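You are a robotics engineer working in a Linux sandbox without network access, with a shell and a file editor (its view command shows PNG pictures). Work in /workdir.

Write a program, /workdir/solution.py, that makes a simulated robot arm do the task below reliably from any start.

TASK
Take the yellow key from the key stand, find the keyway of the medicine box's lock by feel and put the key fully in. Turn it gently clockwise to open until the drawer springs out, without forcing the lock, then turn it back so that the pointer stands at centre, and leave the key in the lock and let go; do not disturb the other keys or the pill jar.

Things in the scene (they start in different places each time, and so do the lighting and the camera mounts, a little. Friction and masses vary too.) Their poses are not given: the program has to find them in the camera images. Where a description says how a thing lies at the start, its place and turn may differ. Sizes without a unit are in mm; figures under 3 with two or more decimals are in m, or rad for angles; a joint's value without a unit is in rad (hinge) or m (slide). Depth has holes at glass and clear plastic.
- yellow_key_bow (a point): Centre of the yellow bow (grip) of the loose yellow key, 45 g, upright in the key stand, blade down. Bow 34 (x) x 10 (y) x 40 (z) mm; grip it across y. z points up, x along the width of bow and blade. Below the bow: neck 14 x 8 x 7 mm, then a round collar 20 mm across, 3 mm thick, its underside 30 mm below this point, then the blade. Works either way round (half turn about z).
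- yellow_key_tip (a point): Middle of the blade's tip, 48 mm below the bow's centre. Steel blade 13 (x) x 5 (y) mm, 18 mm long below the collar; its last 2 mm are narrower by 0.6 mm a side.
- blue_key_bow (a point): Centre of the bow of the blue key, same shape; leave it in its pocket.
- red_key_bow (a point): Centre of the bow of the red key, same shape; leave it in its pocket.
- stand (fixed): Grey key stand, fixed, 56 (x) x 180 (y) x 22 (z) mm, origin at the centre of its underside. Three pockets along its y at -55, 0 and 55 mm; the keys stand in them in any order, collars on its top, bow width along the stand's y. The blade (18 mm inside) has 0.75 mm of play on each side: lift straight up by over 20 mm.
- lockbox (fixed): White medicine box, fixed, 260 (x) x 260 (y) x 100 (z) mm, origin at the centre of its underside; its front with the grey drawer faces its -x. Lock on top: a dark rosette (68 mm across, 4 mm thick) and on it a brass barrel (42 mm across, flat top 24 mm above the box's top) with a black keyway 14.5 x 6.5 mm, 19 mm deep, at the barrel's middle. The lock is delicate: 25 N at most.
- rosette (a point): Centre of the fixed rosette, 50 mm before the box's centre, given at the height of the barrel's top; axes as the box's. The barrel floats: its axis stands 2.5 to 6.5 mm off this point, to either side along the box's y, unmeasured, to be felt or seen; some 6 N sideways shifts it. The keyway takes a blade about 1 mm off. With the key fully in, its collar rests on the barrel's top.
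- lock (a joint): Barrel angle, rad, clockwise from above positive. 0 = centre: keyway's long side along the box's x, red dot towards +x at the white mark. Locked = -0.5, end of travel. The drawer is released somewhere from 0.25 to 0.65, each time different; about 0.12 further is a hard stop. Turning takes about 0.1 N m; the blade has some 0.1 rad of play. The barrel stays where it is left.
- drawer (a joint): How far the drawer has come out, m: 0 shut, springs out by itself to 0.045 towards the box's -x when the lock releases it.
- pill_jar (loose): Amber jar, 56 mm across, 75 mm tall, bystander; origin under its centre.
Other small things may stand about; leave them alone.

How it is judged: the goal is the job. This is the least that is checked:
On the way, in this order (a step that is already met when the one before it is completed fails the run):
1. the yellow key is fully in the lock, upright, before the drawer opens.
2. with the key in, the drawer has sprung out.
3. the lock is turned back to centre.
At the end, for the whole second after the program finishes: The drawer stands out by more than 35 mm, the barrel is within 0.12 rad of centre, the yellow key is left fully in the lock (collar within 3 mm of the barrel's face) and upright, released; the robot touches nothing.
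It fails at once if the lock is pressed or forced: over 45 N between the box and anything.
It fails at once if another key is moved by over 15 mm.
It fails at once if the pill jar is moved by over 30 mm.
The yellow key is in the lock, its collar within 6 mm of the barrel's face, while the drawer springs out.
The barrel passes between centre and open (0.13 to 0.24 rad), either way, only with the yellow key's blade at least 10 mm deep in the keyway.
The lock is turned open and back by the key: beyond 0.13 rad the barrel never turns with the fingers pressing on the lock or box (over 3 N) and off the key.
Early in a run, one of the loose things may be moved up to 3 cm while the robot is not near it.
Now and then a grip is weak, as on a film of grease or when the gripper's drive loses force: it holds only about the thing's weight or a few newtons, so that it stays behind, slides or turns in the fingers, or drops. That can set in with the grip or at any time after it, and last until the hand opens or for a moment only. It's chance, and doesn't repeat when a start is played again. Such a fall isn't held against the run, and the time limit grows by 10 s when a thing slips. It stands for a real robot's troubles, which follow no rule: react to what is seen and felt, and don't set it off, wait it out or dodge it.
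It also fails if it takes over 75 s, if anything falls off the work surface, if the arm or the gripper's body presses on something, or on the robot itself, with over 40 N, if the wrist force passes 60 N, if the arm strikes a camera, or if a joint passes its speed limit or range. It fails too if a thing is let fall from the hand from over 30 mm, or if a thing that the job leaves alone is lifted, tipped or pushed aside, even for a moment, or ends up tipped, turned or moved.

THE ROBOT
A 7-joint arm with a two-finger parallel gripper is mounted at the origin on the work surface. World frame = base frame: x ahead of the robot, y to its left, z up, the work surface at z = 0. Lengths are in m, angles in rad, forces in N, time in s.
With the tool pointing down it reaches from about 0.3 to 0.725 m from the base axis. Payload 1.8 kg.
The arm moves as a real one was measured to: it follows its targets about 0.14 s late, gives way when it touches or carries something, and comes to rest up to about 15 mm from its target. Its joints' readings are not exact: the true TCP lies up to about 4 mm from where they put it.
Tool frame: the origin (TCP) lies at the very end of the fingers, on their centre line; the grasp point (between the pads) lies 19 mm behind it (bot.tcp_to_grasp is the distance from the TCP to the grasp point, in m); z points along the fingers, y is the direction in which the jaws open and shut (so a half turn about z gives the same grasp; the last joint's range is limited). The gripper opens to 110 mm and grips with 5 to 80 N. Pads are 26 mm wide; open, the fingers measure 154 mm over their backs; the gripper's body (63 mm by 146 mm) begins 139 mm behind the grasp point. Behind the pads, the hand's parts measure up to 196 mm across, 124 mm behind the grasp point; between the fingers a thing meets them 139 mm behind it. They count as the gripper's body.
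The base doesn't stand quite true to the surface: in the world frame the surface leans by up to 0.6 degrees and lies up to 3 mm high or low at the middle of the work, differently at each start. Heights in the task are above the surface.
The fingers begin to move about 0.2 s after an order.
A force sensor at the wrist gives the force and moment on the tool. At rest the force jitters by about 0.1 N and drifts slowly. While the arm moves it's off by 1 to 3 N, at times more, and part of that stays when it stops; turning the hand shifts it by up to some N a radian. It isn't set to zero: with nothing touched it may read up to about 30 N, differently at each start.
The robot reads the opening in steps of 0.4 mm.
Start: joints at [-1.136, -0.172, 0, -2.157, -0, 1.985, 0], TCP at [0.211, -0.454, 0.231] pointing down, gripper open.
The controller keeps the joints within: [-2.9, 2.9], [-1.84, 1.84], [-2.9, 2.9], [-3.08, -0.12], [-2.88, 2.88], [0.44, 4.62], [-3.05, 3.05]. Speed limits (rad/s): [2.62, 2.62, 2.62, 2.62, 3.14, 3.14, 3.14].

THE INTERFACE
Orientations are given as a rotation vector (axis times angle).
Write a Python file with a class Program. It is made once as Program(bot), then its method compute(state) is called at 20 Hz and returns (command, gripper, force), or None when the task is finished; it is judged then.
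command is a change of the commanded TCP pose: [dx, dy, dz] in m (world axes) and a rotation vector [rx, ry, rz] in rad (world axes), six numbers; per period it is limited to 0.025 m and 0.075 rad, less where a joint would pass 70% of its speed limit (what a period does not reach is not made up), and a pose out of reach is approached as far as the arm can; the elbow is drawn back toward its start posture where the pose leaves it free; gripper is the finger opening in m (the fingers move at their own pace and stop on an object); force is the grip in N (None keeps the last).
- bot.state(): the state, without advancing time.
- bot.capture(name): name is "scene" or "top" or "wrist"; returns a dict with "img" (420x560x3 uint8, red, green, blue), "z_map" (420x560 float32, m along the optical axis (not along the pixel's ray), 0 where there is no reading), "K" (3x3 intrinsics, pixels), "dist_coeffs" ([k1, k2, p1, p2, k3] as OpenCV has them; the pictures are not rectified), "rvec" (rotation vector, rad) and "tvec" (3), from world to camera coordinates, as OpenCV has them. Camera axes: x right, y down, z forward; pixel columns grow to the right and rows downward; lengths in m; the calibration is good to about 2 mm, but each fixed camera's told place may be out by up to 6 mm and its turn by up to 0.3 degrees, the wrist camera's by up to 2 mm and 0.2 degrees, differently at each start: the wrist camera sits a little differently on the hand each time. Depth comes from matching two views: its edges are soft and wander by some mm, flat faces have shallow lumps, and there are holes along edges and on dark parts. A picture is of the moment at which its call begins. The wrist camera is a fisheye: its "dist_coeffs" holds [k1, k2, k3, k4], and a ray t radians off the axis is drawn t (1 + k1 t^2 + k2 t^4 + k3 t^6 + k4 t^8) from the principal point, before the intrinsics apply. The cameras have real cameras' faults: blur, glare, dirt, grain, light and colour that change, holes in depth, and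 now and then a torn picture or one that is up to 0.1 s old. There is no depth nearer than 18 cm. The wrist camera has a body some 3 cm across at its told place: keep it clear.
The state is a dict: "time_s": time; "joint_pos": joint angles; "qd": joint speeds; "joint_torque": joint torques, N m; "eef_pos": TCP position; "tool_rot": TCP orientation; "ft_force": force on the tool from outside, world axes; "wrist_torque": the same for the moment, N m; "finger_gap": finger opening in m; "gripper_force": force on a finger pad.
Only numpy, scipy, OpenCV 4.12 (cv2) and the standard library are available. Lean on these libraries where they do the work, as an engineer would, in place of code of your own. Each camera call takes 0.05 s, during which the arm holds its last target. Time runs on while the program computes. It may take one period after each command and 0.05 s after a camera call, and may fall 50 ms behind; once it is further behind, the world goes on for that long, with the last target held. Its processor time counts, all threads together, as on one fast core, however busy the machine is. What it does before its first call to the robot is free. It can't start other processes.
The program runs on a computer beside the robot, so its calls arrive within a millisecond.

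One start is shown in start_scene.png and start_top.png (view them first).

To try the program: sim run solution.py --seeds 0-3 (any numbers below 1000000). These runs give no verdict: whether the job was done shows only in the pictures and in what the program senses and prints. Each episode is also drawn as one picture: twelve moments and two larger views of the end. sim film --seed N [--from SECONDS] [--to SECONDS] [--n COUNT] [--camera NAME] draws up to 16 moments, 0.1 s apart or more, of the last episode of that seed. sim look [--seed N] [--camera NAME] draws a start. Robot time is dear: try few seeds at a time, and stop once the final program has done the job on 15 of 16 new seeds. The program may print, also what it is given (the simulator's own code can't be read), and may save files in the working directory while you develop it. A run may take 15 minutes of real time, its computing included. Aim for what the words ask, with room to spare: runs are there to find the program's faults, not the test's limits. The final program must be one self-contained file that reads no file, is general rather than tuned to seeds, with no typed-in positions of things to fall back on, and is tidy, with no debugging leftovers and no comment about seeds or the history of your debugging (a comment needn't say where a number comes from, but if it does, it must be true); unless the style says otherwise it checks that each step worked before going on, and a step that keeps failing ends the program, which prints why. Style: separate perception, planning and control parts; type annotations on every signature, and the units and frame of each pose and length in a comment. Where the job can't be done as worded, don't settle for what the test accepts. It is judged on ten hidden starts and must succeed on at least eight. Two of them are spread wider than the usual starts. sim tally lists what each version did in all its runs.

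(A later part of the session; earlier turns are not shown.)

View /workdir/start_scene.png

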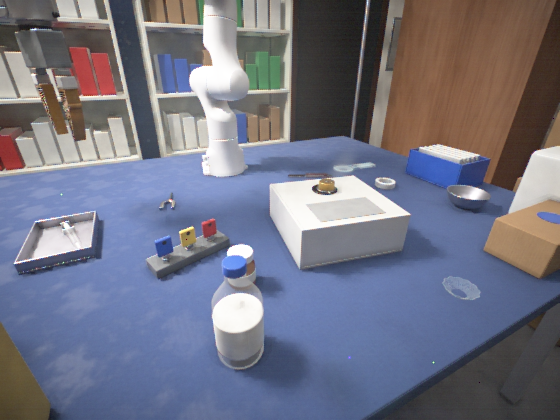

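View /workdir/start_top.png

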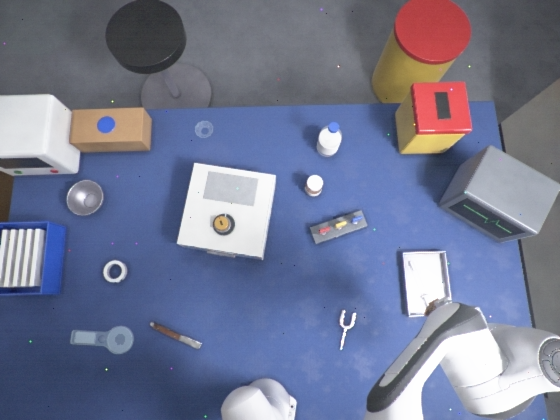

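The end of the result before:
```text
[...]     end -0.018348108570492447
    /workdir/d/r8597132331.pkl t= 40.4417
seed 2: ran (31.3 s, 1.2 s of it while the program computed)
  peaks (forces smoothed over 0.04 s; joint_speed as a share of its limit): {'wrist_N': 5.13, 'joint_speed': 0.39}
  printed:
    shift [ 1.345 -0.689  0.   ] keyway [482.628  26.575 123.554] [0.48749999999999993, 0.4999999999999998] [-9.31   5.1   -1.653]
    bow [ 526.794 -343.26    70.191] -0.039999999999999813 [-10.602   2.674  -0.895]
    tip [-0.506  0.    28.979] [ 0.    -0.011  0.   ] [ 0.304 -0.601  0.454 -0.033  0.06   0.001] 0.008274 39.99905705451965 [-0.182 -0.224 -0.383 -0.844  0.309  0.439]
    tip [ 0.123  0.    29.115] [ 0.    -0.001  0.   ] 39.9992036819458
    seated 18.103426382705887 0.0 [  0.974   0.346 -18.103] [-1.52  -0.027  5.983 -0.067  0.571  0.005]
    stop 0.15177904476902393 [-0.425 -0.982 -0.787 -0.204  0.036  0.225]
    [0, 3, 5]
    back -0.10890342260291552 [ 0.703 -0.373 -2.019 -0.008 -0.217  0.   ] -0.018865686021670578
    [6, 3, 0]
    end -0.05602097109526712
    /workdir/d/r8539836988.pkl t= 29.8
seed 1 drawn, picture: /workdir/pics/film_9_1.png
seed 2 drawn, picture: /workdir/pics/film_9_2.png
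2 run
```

```bash
cd /workdir; ls -la d; cat > lg.py <<'E'
import pickle,sys,numpy as np
from scipy.spatial.transform import Rotation as R
np.set_printoptions(precision=2,suppress=True,linewidth=200)
log,caps=pickle.load(open(sys.argv[1],'rb'));a,b,k=float(sys.argv[2]),float(sys.argv[3]),int(sys.argv[4])
for l in [l for l in log if a<=l['time_s']<=b][::k]:
    m=R.from_rotvec(l['tool_rot']).as_matrix();er=(R.from_rotvec(l['grot'])*R.from_rotvec(l['tool_rot']).inv()).as_rotvec()
    print('%.2f'%l['time_s'],l['tag'][-26:],l['eef_pos']*1e3,'%.3f'%np.arctan2(m[1,0],m[0,0]),(l['goal']-l['eef_pos'])*1e3,(er*1e3).round(),l['w'][:5],'%.3f %.1f %.1f'%(l['w'][5],l['finger_gap']*1e3,l['gripper_force']))
E
python3 lg.py d/r8539836988.pkl 0 19 6;python3 lg.py d/r8539836988.pkl 19 27 1
```

View /workdir/pics/film_9_1.png

```text
total 213104
drwxr-xr-x 2 agent agent     4096 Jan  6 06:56 .
drwxr-xr-x 4 agent agent     4096 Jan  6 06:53 ..
-rw-r--r-- 1 agent agent 50195829 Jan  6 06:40 ex1.pkl
-rw-r--r-- 1 agent agent 41603062 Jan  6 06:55 r8539836988.pkl
-rw-r--r-- 1 agent agent 67108864 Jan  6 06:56 r8597132331.pkl
-rw-r--r-- 1 agent agent  9881626 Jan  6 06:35 start_1799217326550600282.pkl
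-rw-r--r-- 1 agent agent  9881626 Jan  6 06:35 start_1799217327976355098.pkl
-rw-r--r-- 1 agent agent  9881626 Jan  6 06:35 start_1799217327989358601.pkl
-rw-r--r-- 1 agent agent  9881626 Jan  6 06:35 start_1799217330878345975.pkl
-rw-r--r-- 1 agent agent  9881626 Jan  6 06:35 start_1799217340132309614.pkl
-rw-r--r-- 1 agent agent  9881626 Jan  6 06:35 start_1799217341343329595.pkl
0.05 inspect_lock/travel/move [ 210.6  -453.42  231.26] -1.136 [ 0.41  0.69 -0.04] [-0. -0.  0.] [-0.3  -2.29 -9.92  0.08 -0.14] 0.041 110.3 0.0
1.00 inspect_lock/travel/move [ 214.93 -446.83  227.63] -1.133 [13.89 24.17  1.61] [-5. -4.  3.] [-1.35 -3.29 -9.21 -0.08 -0.03] 0.032 84.7 0.0
1.30 inspect_lock/travel/move [ 250.01 -400.08  224.15] -1.122 [17.17 42.24  0.84] [-10.  -4.   6.] [ -0.29  -4.54 -10.22  -0.03  -0.15] 0.029 70.1 0.0
1.60 inspect_lock/travel/move [ 293.95 -322.11  221.48] -1.107 [24.2  50.39 -2.16] [-6. -2.  8.] [ -0.24  -1.97 -10.16   0.01  -0.11] 0.033 70.1 0.0
1.90 inspect_lock/travel/move [ 342.5  -227.64  214.98] -1.089 [31.26 49.89 -1.82] [ 0. -3. 11.] [-0.89 -2.88 -8.1   0.09 -0.15] 0.031 70.1 0.0
2.20 inspect_lock/travel/move [ 391.47 -138.44  209.87] -1.073 [34.6  49.05 -2.52] [ 8. -0. 13.] [ -1.02  -1.4  -10.92   0.16  -0.05] 0.036 70.1 0.0
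2.50 inspect_lock/travel/move [437.69 -57.17 205.53] -1.057 [29.4  37.08 -2.73] [13.  7. 11.] [ 0.15 -2.37 -9.85  0.16 -0.24] 0.039 70.1 0.0
2.80 inspect_lock/travel/move [472.01  -2.56 201.69] -1.044 [16.85 19.27 -1.31] [8. 1. 6.] [ -0.65  -1.91 -10.99   0.2   -0.15] 0.037 70.1 0.0
3.10 inspect_lock/travel/move [487.78  16.78 197.96] -1.035 [  2.7    2.65 -11.84] [ 0.  1. -2.] [-0.42 -2.38 -9.68  0.08 -0.08] 0.032 70.1 0.0
3.40 inspect_lock/travel/move [492.65  18.82 172.01] -1.039 [ -2.17   0.61 -11.81] [-6.  3.  1.] [ 0.25 -2.09 -9.84  0.19 -0.18] 0.032 70.1 0.0
3.70 inspect_lock/settle [489.72  18.73 158.66] -1.038 [0.76 0.7  1.55] [-2. -5.  0.] [-0.49 -3.08 -9.55 -0.08 -0.11] 0.035 70.1 0.0
4.40 inspect_lock/move [490.9   18.46 160.36] -1.039 [-0.54  1.07 -0.18] [ 4.  0. 17.] [ 0.11 -2.47 -9.75  0.1  -0.11] 0.034 70.1 0.0
4.70 inspect_lock/move [490.31  19.67 160.31] -0.961 [-1.34  1.08 -0.39] [ -0.   0. 139.] [-0.1  -3.09 -9.2   0.11 -0.11] 0.035 70.1 0.0
5.00 inspect_lock/move [488.57  21.85 159.11] -0.693 [-1.99  0.98  0.36] [ -2.  -1. 212.] [ -0.59  -2.38 -11.59   0.15  -0.1 ] 0.024 70.1 0.0
5.30 inspect_lock/move [486.58  24.28 157.98] -0.327 [-2.6   0.81  1.  ] [ -2.  -3. 214.] [ -0.28  -1.89 -10.48   0.18  -0.06] 0.011 70.1 0.0
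5.60 inspect_lock/move [483.62  26.18 158.5 ] 0.023 [-1.63  0.65  0.1 ] [ -1.  -1. 149.] [-0.13 -1.39 -9.56  0.19  0.01] 0.008 70.1 0.0
5.90 inspect_lock/settle [481.87  27.43 158.22] 0.233 [-0.52 -0.05  0.25] [-0. -1. 30.] [-0.63 -2.09 -9.81  0.18  0.14] 0.000 70.1 0.0
6.20 take_key/travel/move [481.77  27.45 158.39] 0.260 [-0.42 -0.07  1.06] [ 1. -0.  3.] [  0.14  -1.81 -10.     0.19   0.12] -0.004 70.1 0.0
6.94 take_key/travel/move [481.08  26.99 165.87] 0.269 [ 0.27  0.39 21.8 ] [-0. -1. -6.] [ -0.21  -1.76 -10.7    0.16   0.14] -0.011 54.0 0.0
7.24 take_key/travel/move [484.34  27.44 201.7 ] 0.267 [-2.73 -1.81 -1.5 ] [  0.  11. -14.] [-0.03 -2.37 -7.53  0.18  0.08] -0.010 50.0 0.0
7.54 take_key/travel/move [482.07  18.72 201.61] 0.210 [  3.13 -16.95  -1.4 ] [  1.   4. -93.] [-0.51 -1.44 -9.9   0.25  0.11] -0.010 50.0 0.0
7.84 take_key/travel/move [485.42 -14.97 200.75] 0.016 [  6.65 -29.06  -0.55] [   2.    2. -159.] [ -1.87  -3.3  -10.95   0.25   0.09] -0.006 50.0 0.0
8.14 take_key/travel/move [494.68 -70.45 200.98] -0.287 [  6.4  -33.57  -0.77] [   1.    3. -198.] [-0.41 -2.08 -9.09  0.19  0.01] 0.009 50.0 0.0
8.44 take_key/travel/move [ 503.98 -133.12  200.43] -0.649 [  7.07 -37.34  -0.22] [   1.    2. -213.] [  0.91  -3.44 -10.15   0.17  -0.06] 0.010 50.0 0.0
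8.74 take_key/travel/move [ 512.93 -201.39  200.58] -1.029 [  7.91 -34.24  -0.37] [   4.   -2. -204.] [  1.25  -2.5  -10.91   0.08  -0.12] 0.030 50.0 0.0
9.04 take_key/travel/move [ 522.77 -262.47  199.78] -1.382 [  6.49 -29.28   0.42] [   3.   -2. -171.] [-0.36 -3.02 -9.26  0.   -0.17] 0.033 50.0 0.0
9.34 take_key/travel/move [ 531.22 -311.91  199.4 ] -1.663 [  3.95 -19.18   0.81] [   1.   -2. -113.] [ 0.3  -2.31 -8.98 -0.08 -0.17] 0.036 50.0 0.0
9.64 take_key/travel/move [ 537.06 -341.36  199.07] -1.829 [ 0.34 -4.58  1.13] [  1.  -2. -31.] [ 0.99 -4.35 -9.46 -0.15 -0.2 ] 0.037 50.0 0.0
9.94 take_key/travel/move [ 537.76 -344.84  195.21] -1.857 [ -0.36  -1.09 -24.78] [ 0. -0. -3.] [-0.73 -3.2  -8.76 -0.05 -0.15] 0.043 50.0 0.0
10.24 take_key/travel/move [ 541.05 -347.84  147.91] -1.860 [ -3.65   1.91 -27.11] [ 2.  1. -0.] [-1.1  -4.14 -9.68 -0.08 -0.16] 0.055 50.0 0.0
10.54 take_key/settle [ 535.49 -344.77  105.53] -1.862 [ 1.9  -1.16  0.56] [-4. -8.  1.] [ -0.95  -2.31 -11.86   0.    -0.08] 0.044 50.0 0.0
11.05 take_key/grip_key/move [ 538.81 -346.34  106.92] -1.862 [-1.75  0.49 -3.15] [-1.  2.  0.] [ -0.18  -3.03 -10.    -0.07  -0.15] 0.047 50.0 0.0
11.35 take_key/grip_key/move [ 537.42 -345.34   98.24] -1.871 [ -4.08   0.43 -20.81] [-1.  5. -5.] [-0.89 -2.9  -9.38 -0.09 -0.16] 0.033 36.6 0.0
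11.65 take_key/grip_key/move [ 531.   -343.75   59.53] -1.887 [ -2.39   0.03 -15.51] [-2.  0. -6.] [ -0.43  -3.33 -10.26  -0.06  -0.15] 0.045 35.9 0.0
11.95 take_key/grip_key/settle [ 526.6  -342.75   33.49] -1.899 [ 0.19 -0.51 -2.3 ] [-2. -1. -2.] [-0.33 -2.8  -9.79 -0.11 -0.17] 0.036 35.9 0.0
12.25 take_key/grip_key/settle [ 527.23 -342.85   33.05] -1.901 [-0.43 -0.41 -1.86] [-1.  1.  0.] [-0.06 -2.67 -9.89 -0.08 -0.14] 0.040 35.9 0.0
12.55 take_key/grip_key/settle [ 527.08 -343.24   32.24] -1.900 [-0.28 -0.02 -1.05] [-0.  0.  0.] [ -0.31  -3.3  -10.04  -0.1   -0.17] 0.044 35.9 0.0
12.85 take_key/grip_key/settle [ 526.99 -343.24   32.01] -1.901 [-0.19 -0.02 -0.82] [-0.  0.  1.] [-0.85 -2.9  -9.26 -0.1  -0.14] 0.046 35.9 0.0
13.15 take_key/grip_key/settle [ 526.74 -343.36   31.75] -1.900 [ 0.06  0.1  -0.56] [ 0. -0.  0.] [-0.52 -3.02 -9.71 -0.13 -0.11] 0.050 35.9 0.0
13.45 /grip_key/set_opening/wait [ 526.83 -343.3    31.66] -1.900 [-0.04  0.04 -0.47] [ 0. -0. -0.] [-0.28 -0.4  -0.1   0.01 -0.  ] -0.001 35.9 0.0
13.75 /grip_key/set_opening/wait [ 526.81 -343.28   31.6 ] -1.900 [-0.01  0.02 -0.41] [-0. -0. -0.] [ 0.37  0.06  0.01  0.02 -0.01] 0.001 8.3 40.0
14.20 take_key/move [ 527.02 -343.23   31.65] -1.901 [-0.22 -0.03 10.82] [-0.  0.  1.] [ 0.43 -0.11 -0.85  0.04  0.01] -0.003 8.3 40.0
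14.50 take_key/move [ 527.14 -343.52   45.14] -1.901 [-0.35  0.26 15.46] [-0. -1.  1.] [ 0.23 -0.59 -0.94 -0.01 -0.02] -0.002 8.3 40.0
14.80 insert_key/travel/move [ 526.98 -343.62   62.69] -1.901 [-0.18  0.36 22.31] [1. 0. 0.] [-0.47 -0.09 -1.43  0.04 -0.02] 0.005 8.3 40.0
15.10 insert_key/travel/move [ 527.54 -343.72  103.91] -1.900 [-0.75  0.46 43.11] [-3. -6.  0.] [-1.16  1.02 -1.11 -0.02 -0.06] -0.007 8.3 40.0
15.40 insert_key/travel/move [ 525.81 -342.38  176.99] -1.900 [ 0.99 -0.88 18.92] [-0.  2.  0.] [-0.12 -0.06  1.43  0.04  0.03] -0.009 8.3 40.0
15.70 insert_key/travel/move [ 527.02 -342.82  198.17] -1.899 [-1.    6.03  2.04] [ 2.  4. 36.] [ 0.43 -0.51 -0.11 -0.03 -0.01] -0.001 8.3 40.0
16.00 insert_key/travel/move [ 526.42 -327.23  196.69] -1.803 [-4.04 21.06  3.52] [ -3.  -6. 119.] [ 0.1  -1.59 -0.76 -0.04 -0.03] 0.009 8.3 40.0
16.30 insert_key/travel/move [ 524.   -288.78  200.78] -1.570 [-7.48 31.9  -0.57] [ -3.   1. 174.] [ 1.1   0.21  0.22  0.01 -0.01] -0.004 8.3 40.0
16.60 insert_key/travel/move [ 517.5  -231.01  202.19] -1.244 [-8.2  34.85 -1.98] [ -0.   2. 204.] [ 0.47 -1.05 -0.21  0.15  0.01] 0.001 8.3 40.0
16.90 insert_key/travel/move [ 505.33 -167.81  200.28] -0.872 [-3.75 36.6  -0.08] [  4.  -2. 212.] [-0.32 -0.94  2.52  0.22  0.08] -0.014 8.3 40.0
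17.20 insert_key/travel/move [ 496.6  -103.3   199.15] -0.496 [-2.38 34.03  1.06] [  3.  -2. 198.] [-0.51  0.2  -1.06  0.29  0.13] -0.024 8.3 40.0
17.50 insert_key/travel/move [489.07 -45.79 199.57] -0.157 [-1.01 28.22  0.64] [  3.  -1. 161.] [ 0.78  0.28 -1.52  0.31  0.2 ] -0.034 8.3 40.0
17.80 insert_key/travel/move [484.37  -1.6  199.59] 0.105 [-0.37 18.25  0.61] [ 2. -0. 99.] [ 0.23  0.13 -0.23  0.33  0.25] -0.049 8.3 40.0
18.10 insert_key/travel/move [483.07  22.66 199.79] 0.245 [-0.26  3.96 -0.58] [ 2. -0. 18.] [ 0.35  1.7  -0.87  0.35  0.29] -0.044 8.3 40.0
18.40 insert_key/travel/move [483.    24.13 191.38] 0.260 [ -0.19   2.49 -19.14] [2. 7. 3.] [0.33 0.14 0.06 0.22 0.29] -0.059 8.3 40.0
18.85 insert_key/move [478.52  26.06 160.54] 0.263 [4.19 0.54 1.51] [ -4. -11.  -0.] [ 0.35  0.7  -0.7   0.22  0.35] -0.053 8.3 40.0
19.00 insert_key/move [482.66  26.3  162.03] 0.266 [-0.12  0.25 -4.13] [-4.  6. -4.] [ 0.2   0.83 -0.55  0.25  0.25] -0.051 8.3 40.0
19.05 insert_key/move [482.65  26.55 162.02] 0.268 [-0.14 -0.01 -5.01] [-4.  7. -5.] [-0.14  0.76 -0.86  0.26  0.3 ] -0.057 8.3 40.0
19.10 insert_key/move [482.66  26.65 161.87] 0.269 [-0.16 -0.11 -5.2 ] [-3.  7. -6.] [-0.06  0.8  -0.43  0.26  0.28] -0.066 8.3 40.0
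19.15 insert_key/settle [482.74  26.61 161.48] 0.269 [-0.24 -0.07 -4.81] [-2.  7. -7.] [ 0.12  0.75 -0.25  0.26  0.28] -0.056 8.3 40.0
19.20 insert_key/settle [482.73  26.54 160.77] 0.269 [-0.23 -0.   -4.1 ] [-2.  6. -6.] [ 0.03  0.58 -0.32  0.24  0.25] -0.061 8.3 40.0
19.25 insert_key/settle [482.41  26.6  159.79] 0.268 [ 0.08 -0.06 -3.12] [-3.  4. -5.] [ 0.05  0.48 -0.25  0.26  0.29] -0.055 8.3 40.0
19.30 insert_key/settle [482.08  26.53 158.74] 0.267 [ 0.41  0.01 -2.07] [-2.  2. -5.] [ 0.5   0.64 -0.53  0.25  0.3 ] -0.054 8.3 40.0
19.35 insert_key/settle [482.04  26.38 157.88] 0.267 [ 0.45  0.15 -1.21] [-2.  1. -4.] [ 0.49  0.21 -0.88  0.21  0.26] -0.045 8.3 40.0
19.40 insert_key/settle [482.02  26.49 157.55] 0.266 [ 0.48  0.05 -0.88] [-2.  1. -3.] [ 0.57  0.34 -1.07  0.24  0.29] -0.049 8.3 40.0
19.45 insert_key/settle [482.02  26.63 157.57] 0.266 [ 0.48 -0.09 -0.9 ] [-2.  1. -3.] [ 0.88  0.71 -0.29  0.26  0.24] -0.045 8.3 40.0
19.50 insert_key/settle [482.07  26.57 157.5 ] 0.266 [ 0.43 -0.03 -0.83] [-2.  1. -3.] [ 0.65  0.61 -0.7   0.25  0.29] -0.048 8.3 40.0
19.55 insert_key/settle [482.22  26.58 157.38] 0.265 [ 0.28 -0.04 -0.71] [-1.  1. -3.] [ 0.58  0.76 -0.58  0.29  0.2 ] -0.057 8.3 40.0
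19.60 insert_key/settle [482.15  26.71 157.2 ] 0.265 [ 0.35 -0.17 -0.53] [-2.  1. -2.] [ 0.33  0.66 -0.39  0.23  0.21] -0.062 8.3 40.0
19.65 insert_key/settle [482.1   26.65 157.07] 0.265 [ 0.39 -0.11 -0.4 ] [-2.  0. -2.] [ 0.46  0.7  -0.67  0.27  0.23] -0.057 8.3 40.0
19.70 insert_key/settle [482.08  26.5  157.  ] 0.264 [ 0.42  0.04 -0.33] [-1.  0. -2.] [ 0.22  0.46 -0.73  0.26  0.26] -0.059 8.3 40.0
19.75 insert_key/settle [482.07  26.59 157.  ] 0.264 [ 0.42 -0.05 -0.34] [-2.  0. -2.] [ 0.25  0.38 -0.5   0.22  0.25] -0.050 8.3 40.0
19.80 insert_key/settle [482.07  26.59 157.01] 0.264 [ 0.42 -0.05 -0.34] [-1.  0. -2.] [ 0.18  0.63 -0.35  0.26  0.27] -0.059 8.3 40.0
19.85 insert_key/settle [482.06  26.53 156.98] 0.264 [ 0.43  0.01 -0.32] [-1.  0. -1.] [ 0.04  0.37 -0.78  0.3   0.28] -0.054 8.3 40.0
19.90 insert_key/settle [482.04  26.64 156.94] 0.264 [ 0.45 -0.1  -0.27] [-1.  0. -1.] [ 0.17  0.6  -0.79  0.22  0.26] -0.044 8.3 40.0
19.95 insert_key/settle [482.02  26.6  156.88] 0.264 [ 0.47 -0.06 -0.21] [-1.  0. -2.] [ 0.69  0.68 -1.    0.27  0.28] -0.056 8.3 40.0
20.00 insert_key/settle [482.01  26.48 156.84] 0.264 [ 0.48  0.06 -0.17] [-1.  0. -1.] [ 0.33  0.72 -0.99  0.31  0.29] -0.055 8.3 40.0
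20.05 insert_key/settle [482.    26.55 156.83] 0.264 [ 0.49 -0.01 -0.16] [-1. -0. -1.] [ 0.38  0.35 -0.77  0.22  0.27] -0.047 8.3 40.0
20.10 insert_key/settle [482.    26.51 156.83] 0.264 [ 0.49  0.03 -0.16] [-1. -0. -1.] [ 0.26  0.68 -1.09  0.27  0.27] -0.055 8.3 40.0
20.15 insert_key/settle [482.    26.43 156.83] 0.264 [ 0.49  0.11 -0.16] [-1. -0. -1.] [ 0.34  0.68 -1.17  0.3   0.28] -0.052 8.3 40.0
20.20 insert_key/settle [481.99  26.53 156.81] 0.263 [ 0.5   0.01 -0.14] [-1. -0. -1.] [ 0.18  0.65 -0.87  0.23  0.26] -0.061 8.3 40.0
20.25 insert_key/settle [481.98  26.55 156.78] 0.264 [ 0.51 -0.01 -0.11] [-1. -0. -1.] [ 0.41  0.74 -0.76  0.27  0.28] -0.052 8.3 40.0
20.30 insert_key/settle [481.97  26.5  156.75] 0.264 [ 0.52  0.04 -0.08] [-1. -0. -1.] [-0.    0.58 -0.92  0.29  0.28] -0.055 8.3 40.0
20.35 insert_key/settle [481.96  26.57 156.74] 0.263 [ 0.53 -0.03 -0.07] [-1. -0. -1.] [ 0.15  0.41 -0.93  0.24  0.27] -0.052 8.3 40.0
20.40 insert_key/settle [481.96  26.54 156.74] 0.263 [ 0.53 -0.   -0.07] [-1. -0. -1.] [ 0.35  0.75 -0.76  0.27  0.27] -0.056 8.3 40.0
20.45 insert_key/settle [481.97  26.48 156.75] 0.263 [ 0.53  0.06 -0.08] [-0. -0. -1.] [ 0.08  0.63 -0.78  0.3   0.28] -0.061 8.3 40.0
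20.50 insert_key/settle [481.96  26.55 156.74] 0.263 [ 0.53 -0.01 -0.07] [-1. -0. -0.] [ 0.28  0.55 -0.83  0.24  0.26] -0.052 8.3 40.0
20.55 insert_key/settle [481.95  26.58 156.72] 0.263 [ 0.54 -0.04 -0.05] [-1. -0. -1.] [ 0.22  0.37 -1.    0.28  0.27] -0.054 8.3 40.0
20.60 insert_key/settle [481.94  26.54 156.7 ] 0.263 [ 0.55  0.   -0.03] [-0. -0. -1.] [ 0.24  0.63 -0.89  0.27  0.27] -0.058 8.3 40.0
20.65 insert_key/tare [481.94  26.61 156.69] 0.263 [ 0.56 -0.07 -0.02] [-1. -0. -0.] [ 0.17  0.42 -0.88  0.23  0.26] -0.053 8.3 40.0
20.70 insert_key/tare [481.94  26.58 156.7 ] 0.263 [ 0.55 -0.04 -0.03] [-1. -0. -1.] [ 0.38  0.73 -0.88  0.26  0.26] -0.060 8.3 40.0
20.75 insert_key/tare [481.94  26.54 156.7 ] 0.263 [ 0.55 -0.   -0.03] [-1. -0. -1.] [ 0.13  0.76 -0.81  0.31  0.27] -0.058 8.3 40.0
20.80 insert_key/tare [481.96  26.61 156.7 ] 0.263 [ 0.54 -0.07 -0.03] [-1. -0. -0.] [ 0.3   0.28 -0.6   0.25  0.26] -0.049 8.3 40.0
20.85 insert_key [481.96  26.67 156.68] 0.263 [ 0.54 -0.14 -0.41] [-1. -0. -0.] [ 0.04 -0.14  0.09  0.01 -0.01] -0.003 8.3 40.0
20.90 insert_key [481.98  26.55 156.64] 0.263 [ 0.51 -0.02 -0.77] [-0. -0. -1.] [-0.45 -0.56  0.28 -0.01  0.04] -0.012 8.3 40.0
20.95 insert_key [482.43  26.5  156.56] 0.263 [ 0.06  0.04 -1.1 ] [-0.  1. -0.] [0.03 0.04 0.15 0.06 0.04] -0.003 8.3 40.0
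21.00 insert_key [483.04  26.61 156.35] 0.263 [-0.54 -0.07 -1.28] [-0.  2. -0.] [ 0.66  0.24  0.69 -0.03 -0.1 ] -0.002 8.3 40.0
21.05 insert_key [482.91  26.65 155.94] 0.263 [-0.42 -0.11 -1.27] [-1.  1. -0.] [ 0.21  0.75  0.3   0.   -0.03] 0.003 8.3 40.0
21.10 insert_key [482.75  26.52 155.6 ] 0.263 [-0.26  0.01 -1.33] [-0.  1. -0.] [ 0.46  0.65  0.07 -0.03  0.02] 0.003 8.3 40.0
21.15 insert_key [482.79  26.54 155.35] 0.263 [-0.29 -0.   -1.48] [-0.  1. -0.] [-0.15 -0.02  0.07 -0.03  0.02] 0.006 8.3 40.0
21.20 insert_key [483.03  26.62 155.07] 0.263 [-0.54 -0.08 -1.61] [-1.  2. -0.] [-0.38  0.1   0.27 -0.   -0.04] -0.006 8.3 40.0
21.25 insert_key [482.93  26.69 154.69] 0.263 [-0.43 -0.15 -1.62] [-1.  1. -0.] [-0.34  0.31  0.2  -0.01  0.03] -0.002 8.3 40.0
21.30 insert_key [482.9   26.67 154.21] 0.263 [-0.4  -0.13 -1.54] [-1.  1. -0.] [-0.18  0.63  0.01 -0.01  0.01] 0.010 8.3 40.0
21.35 insert_key [483.07  26.63 153.75] 0.263 [-0.58 -0.09 -1.48] [-0.  1. -0.] [ 0.23  0.38  0.26  0.03 -0.02] -0.001 8.3 40.0
21.40 insert_key [483.01  26.66 153.36] 0.263 [-0.52 -0.12 -1.49] [-1.  2. -0.] [ 0.42 -0.05 -0.21 -0.02 -0.07] -0.006 8.3 40.0
21.45 insert_key [482.81  26.67 153.03] 0.263 [-0.32 -0.13 -1.56] [-1.  1. -0.] [ 0.13 -0.05  0.51  0.01 -0.05] 0.007 8.3 40.0
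21.50 insert_key [482.85  26.58 152.65] 0.263 [-0.36 -0.04 -1.58] [-0.  1. -0.] [ 0.36  0.09  0.36 -0.05  0.02] 0.006 8.3 40.0
21.55 insert_key [483.12  26.63 152.19] 0.263 [-0.62 -0.09 -1.52] [-0.  1. -0.] [ 0.48  0.1   0.24 -0.01 -0.03] -0.000 8.3 40.0
21.60 insert_key [483.08  26.6  151.73] 0.263 [-0.59 -0.06 -1.46] [-0.  1. -0.] [-0.12 -0.11  0.68 -0.02 -0.05] -0.003 8.3 40.0
21.65 insert_key [482.66  26.59 151.33] 0.263 [-0.16 -0.05 -1.46] [-1.  1. -0.] [-0.53 -0.27  0.43 -0.01  0.06] 0.002 8.3 40.0
21.70 insert_key [482.63  26.64 151.01] 0.263 [-0.13 -0.1  -1.52] [-1.  0. -0.] [-0.06 -0.26  1.   -0.03  0.04] 0.003 8.3 40.0
21.75 insert_key [482.94  26.65 150.61] 0.263 [-0.45 -0.11 -1.51] [-1.  1. -0.] [-0.08 -0.05  0.53 -0.01 -0.02] 0.004 8.3 40.0
21.80 insert_key [483.11  26.64 150.14] 0.263 [-0.62 -0.1  -1.45] [-0.  1. -0.] [ 0.49 -0.05  0.08  0.05 -0.05] -0.005 8.3 40.0
21.85 insert_key [482.73  26.67 149.71] 0.263 [-0.24 -0.13 -1.41] [-1.  1. -0.] [ 0.18 -0.69  0.04 -0.01  0.03] -0.003 8.3 40.0
21.90 insert_key [482.45  26.7  149.34] 0.263 [ 0.04 -0.14 -1.8 ] [-1. -0. -0.] [-0.01 -0.6   0.29 -0.    0.05] -0.001 8.3 40.0
21.95 insert_key [482.64  26.56 148.97] 0.263 [-0.13  0.01 -2.18] [-0. -0. -0.] [ 0.35 -0.61  0.3  -0.02  0.02] 0.002 8.3 40.0
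22.00 insert_key [483.04  26.55 148.42] 0.263 [-0.45  0.01 -2.38] [-0.  1. -0.] [ 0.58 -0.48  0.54  0.01 -0.  ] 0.007 8.3 40.0
22.05 insert_key [483.32  26.62 147.66] 0.263 [-0.62 -0.05 -2.37] [-0.  1. -0.] [ 0.64 -0.57  0.37  0.01 -0.01] 0.001 8.3 40.0
22.10 insert_key [483.32  26.67 146.75] 0.263 [-0.53 -0.08 -2.21] [-1.  1. -0.] [ 0.26 -0.2   0.65 -0.01 -0.01] 0.005 8.3 40.0
22.15 insert_key [483.12  26.61 145.81] 0.263 [-0.27 -0.03 -2.02] [-0.  1. -0.] [-0.23  0.17  0.97 -0.01  0.01] -0.008 8.3 40.0
22.20 insert_key [483.    26.59 144.95] 0.263 [-0.13 -0.   -1.9 ] [-0. -0. -0.] [-0.29  0.51  0.57  0.03  0.02] -0.002 8.3 40.0
22.25 insert_key [483.05  26.66 144.19] 0.263 [-0.15 -0.06 -1.89] [-0. -0. -0.] [ 0.11 -0.14  0.45 -0.02 -0.01] 0.008 8.3 40.0
22.30 insert_key [483.05  26.7  143.53] 0.263 [-0.13 -0.09 -1.99] [-0.  0. -0.] [ 0.35  0.19  0.5  -0.01 -0.01] 0.004 8.3 40.0
22.35 insert_key [482.99  26.62 142.94] 0.263 [-0.06 -0.   -2.14] [-0.  0. -0.] [ 0.01  0.02  0.35 -0.01  0.01] -0.003 8.3 40.0
22.40 insert_key [482.99  26.59 142.36] 0.263 [-0.06  0.02 -2.32] [-0.  0. -0.] [-0.01 -0.4   0.6   0.01  0.02] 0.000 8.3 40.0
22.45 insert_key [483.15  26.66 141.75] 0.263 [-0.18 -0.04 -2.46] [-0.  0. -0.] [-0.13 -0.24  0.49  0.   -0.01] -0.002 8.3 40.0
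22.50 insert_key [483.31  26.72 141.02] 0.263 [-0.29 -0.08 -2.48] [-0.  0. -0.] [-0.23 -0.46  0.12 -0.02 -0.01] -0.003 8.3 40.0
22.55 insert_key [483.35  26.72 140.19] 0.263 [-0.28 -0.07 -2.39] [-0.  1. -0.] [ 0.31 -0.39 -0.05 -0.   -0.  ] 0.001 8.3 40.0
22.60 insert_key [483.28  26.71 139.3 ] 0.263 [-0.18 -0.05 -2.26] [-0.  0. -0.] [-0.14 -0.78 -0.05  0.02  0.  ] 0.000 8.3 40.0
22.65 insert_key [483.2   26.75 138.43] 0.263 [-0.09 -0.08 -2.14] [-1.  0. -0.] [-0.29 -0.2   0.4  -0.01 -0.  ] -0.004 8.3 40.0
22.70 insert_key [483.16  26.8  137.63] 0.263 [-0.04 -0.11 -2.08] [-1. -0. -0.] [ 0.1  -0.01  0.83 -0.02  0.  ] 0.001 8.3 40.0
22.75 insert_key [483.17  26.77 136.87] 0.263 [-0.04 -0.07 -2.08] [-0. -0. -0.] [-0.06 -0.17  0.68 -0.01 -0.  ] 0.002 8.3 40.0
22.80 insert_key [483.18  26.72 136.16] 0.263 [-0.05 -0.02 -2.12] [-0. -0. -0.] [-0.22 -0.12  0.55  0.04  0.  ] 0.002 8.3 40.0
22.85 insert_key [483.2   26.78 135.49] 0.263 [-0.05 -0.06 -2.19] [-0. -0. -0.] [-0.03  0.03  0.16 -0.03 -0.  ] 0.003 8.3 40.0
22.90 insert_key [483.21  26.83 134.82] 0.263 [-0.05 -0.09 -2.27] [-0.  0. -0.] [-0.1  -0.04  0.67 -0.01  0.  ] -0.002 8.3 40.0
22.95 insert_key [483.35  26.83 134.62] 0.263 [-0.16 -0.09 -2.39] [-0.  0. -0.] [-0.61  0.21  3.88 -0.03  0.31] 0.012 8.3 40.0
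23.00 insert_key [483.43  26.86 134.64] 0.263 [-0.21 -0.09 -2.67] [-0.  1. -0.] [-1.41 -0.21  4.28 -0.08  0.42] 0.004 8.3 40.0
23.05 insert_key [483.43  26.83 134.64] 0.263 [-0.18 -0.06 -2.93] [-0.  1. -0.] [-1.43  0.21  4.27  0.03  0.43] 0.004 8.3 40.0
23.10 insert_key [483.43  26.85 134.64] 0.263 [-0.15 -0.06 -3.2 ] [-0.  1. -0.] [-1.03  0.19  4.18 -0.03  0.42] -0.004 8.3 40.0
23.15 insert_key [483.42  26.86 134.63] 0.263 [-0.12 -0.06 -3.42] [-0.  1. -0.] [-1.2  -0.24  4.49 -0.09  0.4 ] -0.002 8.3 40.0
23.20 insert_key [483.43  26.85 134.6 ] 0.263 [-0.11 -0.04 -3.53] [-1.  1. -0.] [-1.28  0.28  5.12 -0.01  0.48] 0.002 8.3 40.0
23.25 insert_key [483.44  26.85 134.58] 0.263 [-0.1  -0.04 -3.58] [-1.  1. -0.] [-1.37  0.15  5.52 -0.01  0.53] 0.006 8.3 40.0
23.30 turn_open/wait [483.44  26.87 134.57] 0.263 [0. 0. 0.] [0. 0. 0.] [-1.52 -0.03  5.98 -0.07  0.57] 0.005 8.3 40.0
23.35 turn_open/wait [483.45  26.88 134.55] 0.263 [-0.01 -0.01  0.01] [-0.  0. -0.] [-1.69 -0.08  6.11 -0.08  0.59] 0.005 8.3 40.0
23.40 turn_open/wait [483.48  26.84 134.59] 0.262 [-0.03  0.03 -0.02] [-0.  0.  0.] [-1.73  0.44  5.43  0.05  0.61] -0.001 8.3 40.0
23.45 turn_open/wait [483.47  26.88 134.59] 0.263 [-0.03 -0.01 -0.02] [-0.  0.  0.] [-1.78 -0.28  5.46 -0.11  0.58] 0.002 8.3 40.0
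23.50 turn_open/tare [483.48  26.87 134.59] 0.263 [-0.03 -0.   -0.02] [-0.  0.  0.] [-2.09 -0.2   5.71 -0.08  0.59] -0.003 8.3 40.0
23.55 turn_open/tare [483.48  26.86 134.59] 0.263 [-0.04  0.01 -0.02] [-0.  0.  0.] [-1.93 -0.15  5.38 -0.03  0.59] 0.003 8.3 40.0
23.60 turn_open/tare [483.48  26.87 134.59] 0.263 [-0.03 -0.   -0.02] [-0.  0.  0.] [-2.18 -0.27  5.44 -0.09  0.59] 0.003 8.3 40.0
23.65 turn_open/tare [483.48  26.87 134.59] 0.262 [-0.03 -0.   -0.03] [-0.  0.  0.] [-1.63 -0.    5.51 -0.08  0.59] -0.008 8.3 40.0
23.70 turn_open [483.48  26.87 134.59] 0.262 [-0.03  0.01 -0.02] [ -0.   0. -17.] [ 0.04 -0.08  0.13  0.02  0.  ] 0.004 8.3 40.0
23.75 turn_open [483.48  26.87 134.59] 0.262 [-0.04  0.   -0.03] [ -1.   0. -34.] [ 0.43  0.01  0.22  0.   -0.  ] 0.009 8.3 40.0
23.80 turn_open [483.48  26.88 134.59] 0.256 [-0.04 -0.   -0.03] [ -1.   0. -46.] [ 0.48 -0.18  0.43  0.04 -0.03] 0.011 8.3 40.0
23.85 turn_open [483.48  26.93 134.59] 0.244 [-0.04 -0.05 -0.03] [ -1.   0. -51.] [ 0.66 -0.55  0.    0.02 -0.01] 0.002 8.3 40.0
23.90 turn_open [483.47  26.99 134.59] 0.229 [-0.03 -0.11 -0.03] [ -1.   0. -54.] [-0.1   0.17  0.15  0.03  0.03] 0.016 8.3 40.0
23.95 turn_open [483.47  27.05 134.59] 0.214 [-0.03 -0.17 -0.03] [ -1.   0. -56.] [-0.03  0.07 -0.15  0.05  0.09] 0.017 8.3 40.0
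24.00 turn_open [483.47  27.1  134.59] 0.197 [-0.03 -0.21 -0.03] [ -1.   0. -57.] [-0.22 -0.04 -0.43  0.08  0.15] 0.016 8.3 40.0
24.05 turn_open [483.47  27.11 134.59] 0.181 [-0.03 -0.22 -0.03] [ -1.   0. -58.] [-0.06 -0.73 -0.18 -0.12  0.15] 0.021 8.3 40.0
24.10 turn_open [483.47  27.06 134.59] 0.164 [-0.03 -0.16 -0.03] [ -0.   0. -59.] [ 0.12 -0.96 -0.3  -0.24  0.14] 0.019 8.3 40.0
24.15 turn_open [483.47  27.01 134.59] 0.148 [-0.03 -0.11 -0.03] [ -0.   0. -60.] [ 0.3  -0.97 -0.4  -0.37  0.13] 0.034 8.3 40.0
24.20 turn_open [483.48  26.9  134.59] 0.131 [-0.04  0.   -0.03] [ -1.   0. -60.] [ 0.03 -1.39  0.25 -0.31  0.13] 0.026 8.3 40.0
24.25 turn_open [483.48  26.82 134.59] 0.113 [-0.05  0.08 -0.03] [ -1.   0. -61.] [ 0.09 -1.05 -0.5  -0.24  0.14] 0.037 8.3 40.0
24.30 turn_open [483.48  26.81 134.59] 0.096 [-0.04  0.09 -0.03] [ -1.   0. -61.] [-0.37 -1.1  -0.36 -0.26  0.16] 0.073 8.3 40.0
24.35 turn_open [483.48  26.81 134.59] 0.080 [-0.05  0.1  -0.03] [ -1.   0. -62.] [-0.64 -1.56  0.09 -0.26  0.18] 0.123 8.3 40.0
24.40 turn_open [483.48  26.78 134.59] 0.064 [-0.05  0.14 -0.03] [ -0.   0. -63.] [ 0.06 -1.32 -1.2  -0.24  0.05] 0.151 8.3 40.0
24.45 turn_open [483.48  26.78 134.59] 0.047 [-0.05  0.14 -0.03] [ -0.   0. -64.] [ 0.04 -1.04 -0.71 -0.28  0.12] 0.176 8.3 40.0
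24.50 turn_open [483.48  26.78 134.59] 0.030 [-0.05  0.14 -0.03] [ -0.   0. -65.] [-0.22 -1.41 -0.33 -0.28  0.19] 0.198 8.3 40.0
24.55 turn_open [483.48  26.76 134.59] 0.013 [-0.05  0.16 -0.03] [ -0.   0. -66.] [ 0.25 -1.17 -0.16 -0.26  0.18] 0.209 8.3 40.0
24.60 turn_open [483.49  26.76 134.59] -0.004 [-0.05  0.17 -0.03] [ -0.   0. -66.] [ 0.05 -1.07 -0.45 -0.3   0.15] 0.190 8.3 40.0
24.65 turn_open [483.49  26.75 134.59] -0.022 [-0.05  0.17 -0.03] [ -0.   0. -66.] [ 0.23 -1.74 -0.7  -0.32  0.14] 0.170 8.3 40.0
24.70 turn_open [483.48  26.74 134.59] -0.040 [-0.05  0.19 -0.03] [ -0.   0. -65.] [-0.2  -1.55 -1.43 -0.28  0.14] 0.152 8.3 40.0
24.75 turn_open [483.49  26.74 134.59] -0.057 [-0.05  0.2  -0.03] [ -0.   0. -65.] [-0.62 -1.01 -1.03 -0.31  0.14] 0.173 8.3 40.0
24.80 turn_open [483.49  26.73 134.59] -0.075 [-0.05  0.21 -0.03] [ -0.  -0. -65.] [-0.17 -0.87 -0.97 -0.29  0.16] 0.207 8.3 40.0
24.85 turn_open [483.49  26.73 134.59] -0.092 [-0.05  0.21 -0.03] [ -0.  -0. -66.] [-0.16 -1.09 -0.75 -0.32  0.14] 0.209 8.3 40.0
24.90 turn_open [483.49  26.73 134.59] -0.109 [-0.05  0.21 -0.03] [ -1.  -0. -66.] [ 0.2  -0.99 -0.69 -0.36  0.12] 0.183 8.3 40.0
24.95 turn_open [483.49  26.71 134.59] -0.127 [-0.05  0.24 -0.03] [ -0.  -0. -66.] [ 0.45 -0.49 -0.92 -0.31  0.12] 0.164 8.3 40.0
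25.00 turn_open [483.49  26.71 134.59] -0.145 [-0.05  0.24 -0.03] [ -0.  -0. -65.] [ 0.07 -0.28 -0.86 -0.32  0.11] 0.168 8.3 40.0
25.05 turn_open [483.49  26.7  134.59] -0.162 [-0.05  0.25 -0.03] [ -1.  -0. -65.] [-0.45 -1.09 -1.51 -0.34  0.13] 0.193 8.3 40.0
25.10 turn_open [483.49  26.7  134.59] -0.180 [-0.05  0.25 -0.03] [ -1.  -0. -65.] [ 0.1  -1.31 -0.68 -0.36  0.15] 0.207 8.3 40.0
25.15 turn_open [483.49  26.7  134.59] -0.197 [-0.05  0.25 -0.03] [ -1.  -0. -66.] [ 0.17 -0.85 -1.63 -0.37  0.11] 0.204 8.3 40.0
25.20 turn_open [483.49  26.69 134.59] -0.214 [-0.05  0.27 -0.03] [ -1.  -0. -66.] [ 0.14 -0.94 -1.65 -0.36  0.08] 0.179 8.3 40.0
25.25 turn_open [483.49  26.68 134.59] -0.232 [-0.05  0.28 -0.03] [ -1.   0. -65.] [-0.01 -1.26 -1.69 -0.31  0.09] 0.165 8.3 40.0
25.30 turn_open [483.49  26.68 134.59] -0.250 [-0.05  0.29 -0.03] [ -1.   0. -65.] [-0.21 -0.85 -1.62 -0.34  0.11] 0.171 8.3 40.0
25.35 turn_open [483.49  26.66 134.59] -0.267 [-0.05  0.3  -0.03] [ -1.   0. -65.] [-0.81 -1.53 -1.35 -0.3   0.12] 0.210 8.3 40.0
25.40 turn_open [483.49  26.65 134.59] -0.284 [-0.05  0.32 -0.03] [ -1.   0. -66.] [-0.2  -0.83 -0.84 -0.27  0.11] 0.218 8.3 40.0
25.45 turn_open [483.49  26.66 134.59] -0.301 [-0.05  0.32 -0.03] [ -1.   0. -66.] [-0.47 -1.2  -1.51 -0.3   0.1 ] 0.198 8.3 40.0
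25.50 turn_open [483.49  26.65 134.59] -0.319 [-0.04  0.32 -0.03] [ -1.   0. -66.] [-0.8  -1.33 -0.4  -0.35  0.08] 0.178 8.3 40.0
25.55 turn_open [483.49  26.65 134.59] -0.337 [-0.04  0.32 -0.03] [ -1.   0. -65.] [-0.34 -1.52 -0.73 -0.36  0.1 ] 0.167 8.3 40.0
25.60 turn_open [483.49  26.63 134.59] -0.355 [-0.04  0.35 -0.03] [ -1.   0. -65.] [-0.29 -1.59 -0.49 -0.28  0.1 ] 0.182 8.3 40.0
25.65 turn_open [483.49  26.61 134.59] -0.372 [-0.04  0.37 -0.03] [ -0.   0. -65.] [-0.21 -0.71 -0.65 -0.18  0.11] 0.213 8.3 40.0
25.70 turn_open [483.49  26.61 134.59] -0.389 [0. 0. 0.] [0. 0. 0.] [-0.43 -0.98 -0.79 -0.2   0.04] 0.225 8.3 40.0
25.75 turn_back [483.49  26.61 134.59] -0.404 [-0. -0.  0.] [-0. -0. 32.] [ 0.11 -1.13 -1.05 -0.27 -0.02] 0.164 8.3 40.0
25.95 turn_back [483.49  26.61 134.59] -0.399 [-0.   -0.01 -0.  ] [-0.  0. 45.] [ 0.56 -0.8  -1.67 -0.25 -0.07] 0.135 8.3 40.0
26.00 turn_back [483.49  26.57 134.59] -0.392 [-0.01  0.03 -0.  ] [ 0.  0. 55.] [ 0.8  -0.4  -1.4  -0.11 -0.11] 0.100 8.3 40.0
26.05 turn_back [483.49  26.57 134.59] -0.380 [-0.01  0.03 -0.  ] [ 0.  0. 61.] [ 0.63 -0.29 -1.34 -0.11 -0.1 ] 0.078 8.3 40.0
26.10 turn_back [483.49  26.57 134.59] -0.366 [-0.01  0.02 -0.  ] [ 0.  0. 64.] [ 0.55 -0.98 -1.27 -0.09 -0.13] 0.048 8.3 40.0
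26.15 turn_back [483.49  26.57 134.59] -0.351 [-0.    0.02  0.  ] [ 0.  0. 67.] [ 0.38 -0.62 -1.84 -0.09 -0.15] 0.036 8.3 40.0
26.20 turn_back [483.49  26.57 134.59] -0.336 [-0.01  0.02 -0.  ] [ 0.  0. 69.] [ 0.4  -0.59 -1.81 -0.05 -0.16] 0.017 8.3 40.0
26.25 turn_back [483.49  26.57 134.59] -0.320 [-0.01  0.02 -0.  ] [ 0.  0. 71.] [ 0.18 -0.69 -1.68 -0.02 -0.21] 0.014 8.3 40.0
26.30 turn_back [483.49  26.56 134.59] -0.303 [-0.01  0.03 -0.  ] [ 0.  0. 71.] [ 0.33 -0.35 -1.96  0.01 -0.25] 0.013 8.3 40.0
26.35 turn_back [483.49  26.54 134.59] -0.286 [-0.01  0.04 -0.  ] [ 0.  0. 70.] [ 0.99 -0.18 -1.83  0.   -0.29] 0.011 8.3 40.0
26.40 turn_back [483.49  26.54 134.59] -0.269 [-0.01  0.04 -0.  ] [ 0.  0. 68.] [ 0.75  0.01 -1.99  0.01 -0.32] 0.012 8.3 40.0
26.45 turn_back [483.5   26.53 134.6 ] -0.252 [-0.01  0.05 -0.01] [ 0.  0. 63.] [ 1.18 -0.5  -2.13  0.01 -0.37] 0.025 8.3 40.0
26.50 turn_back [483.5   26.53 134.6 ] -0.237 [-0.01  0.05 -0.01] [-0.  0. 58.] [ 1.09 -0.06 -2.15  0.01 -0.4 ] 0.014 8.3 40.0
26.55 turn_back [483.5   26.54 134.6 ] -0.222 [-0.01  0.04 -0.01] [-0.  0. 53.] [ 1.11 -0.91 -2.63  0.01 -0.42] 0.012 8.3 40.0
26.60 turn_back [483.5   26.55 134.6 ] -0.209 [-0.01  0.02 -0.01] [-0.  0. 48.] [ 1.04 -0.52 -2.29 -0.   -0.4 ] 0.009 8.3 40.0
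26.65 turn_back [483.5   26.57 134.61] -0.197 [-0.01  0.   -0.01] [-0.  0. 43.] [ 1.09 -0.62 -1.9  -0.01 -0.37] 0.006 8.3 40.0
26.70 turn_back [483.5   26.57 134.61] -0.186 [-0.01  0.   -0.01] [-0.  0. 38.] [ 0.9  -0.34 -2.39  0.02 -0.35] 0.011 8.3 40.0
26.75 turn_back [483.5   26.59 134.61] -0.177 [-0.01 -0.02 -0.02] [-0.  0. 34.] [ 1.03 -0.92 -1.77 -0.05 -0.31] 0.002 8.3 40.0
26.80 turn_back [483.5   26.61 134.61] -0.169 [-0.01 -0.05 -0.02] [-0.  0. 30.] [ 0.78 -0.34 -1.69 -0.05 -0.3 ] 0.009 8.3 40.0
26.85 turn_back [483.5   26.61 134.61] -0.162 [-0.01 -0.04 -0.02] [-0.  0. 27.] [ 1.11 -0.62 -1.44  0.01 -0.3 ] 0.009 8.3 40.0
26.90 turn_back [483.5   26.62 134.61] -0.157 [-0.01 -0.06 -0.02] [-0.  0. 24.] [ 0.83 -0.62 -1.77 -0.07 -0.27] 0.005 8.3 40.0
26.95 turn_back [483.49  26.65 134.61] -0.152 [-0.01 -0.08 -0.02] [-0.  0. 22.] [ 0.66 -0.5  -1.86 -0.06 -0.27] 0.003 8.3 40.0
27.00 turn_back [483.5   26.64 134.61] -0.148 [-0.01 -0.07 -0.02] [-0.  0. 20.] [ 0.53 -0.16 -2.23  0.01 -0.27] -0.002 8.3 40.0
```

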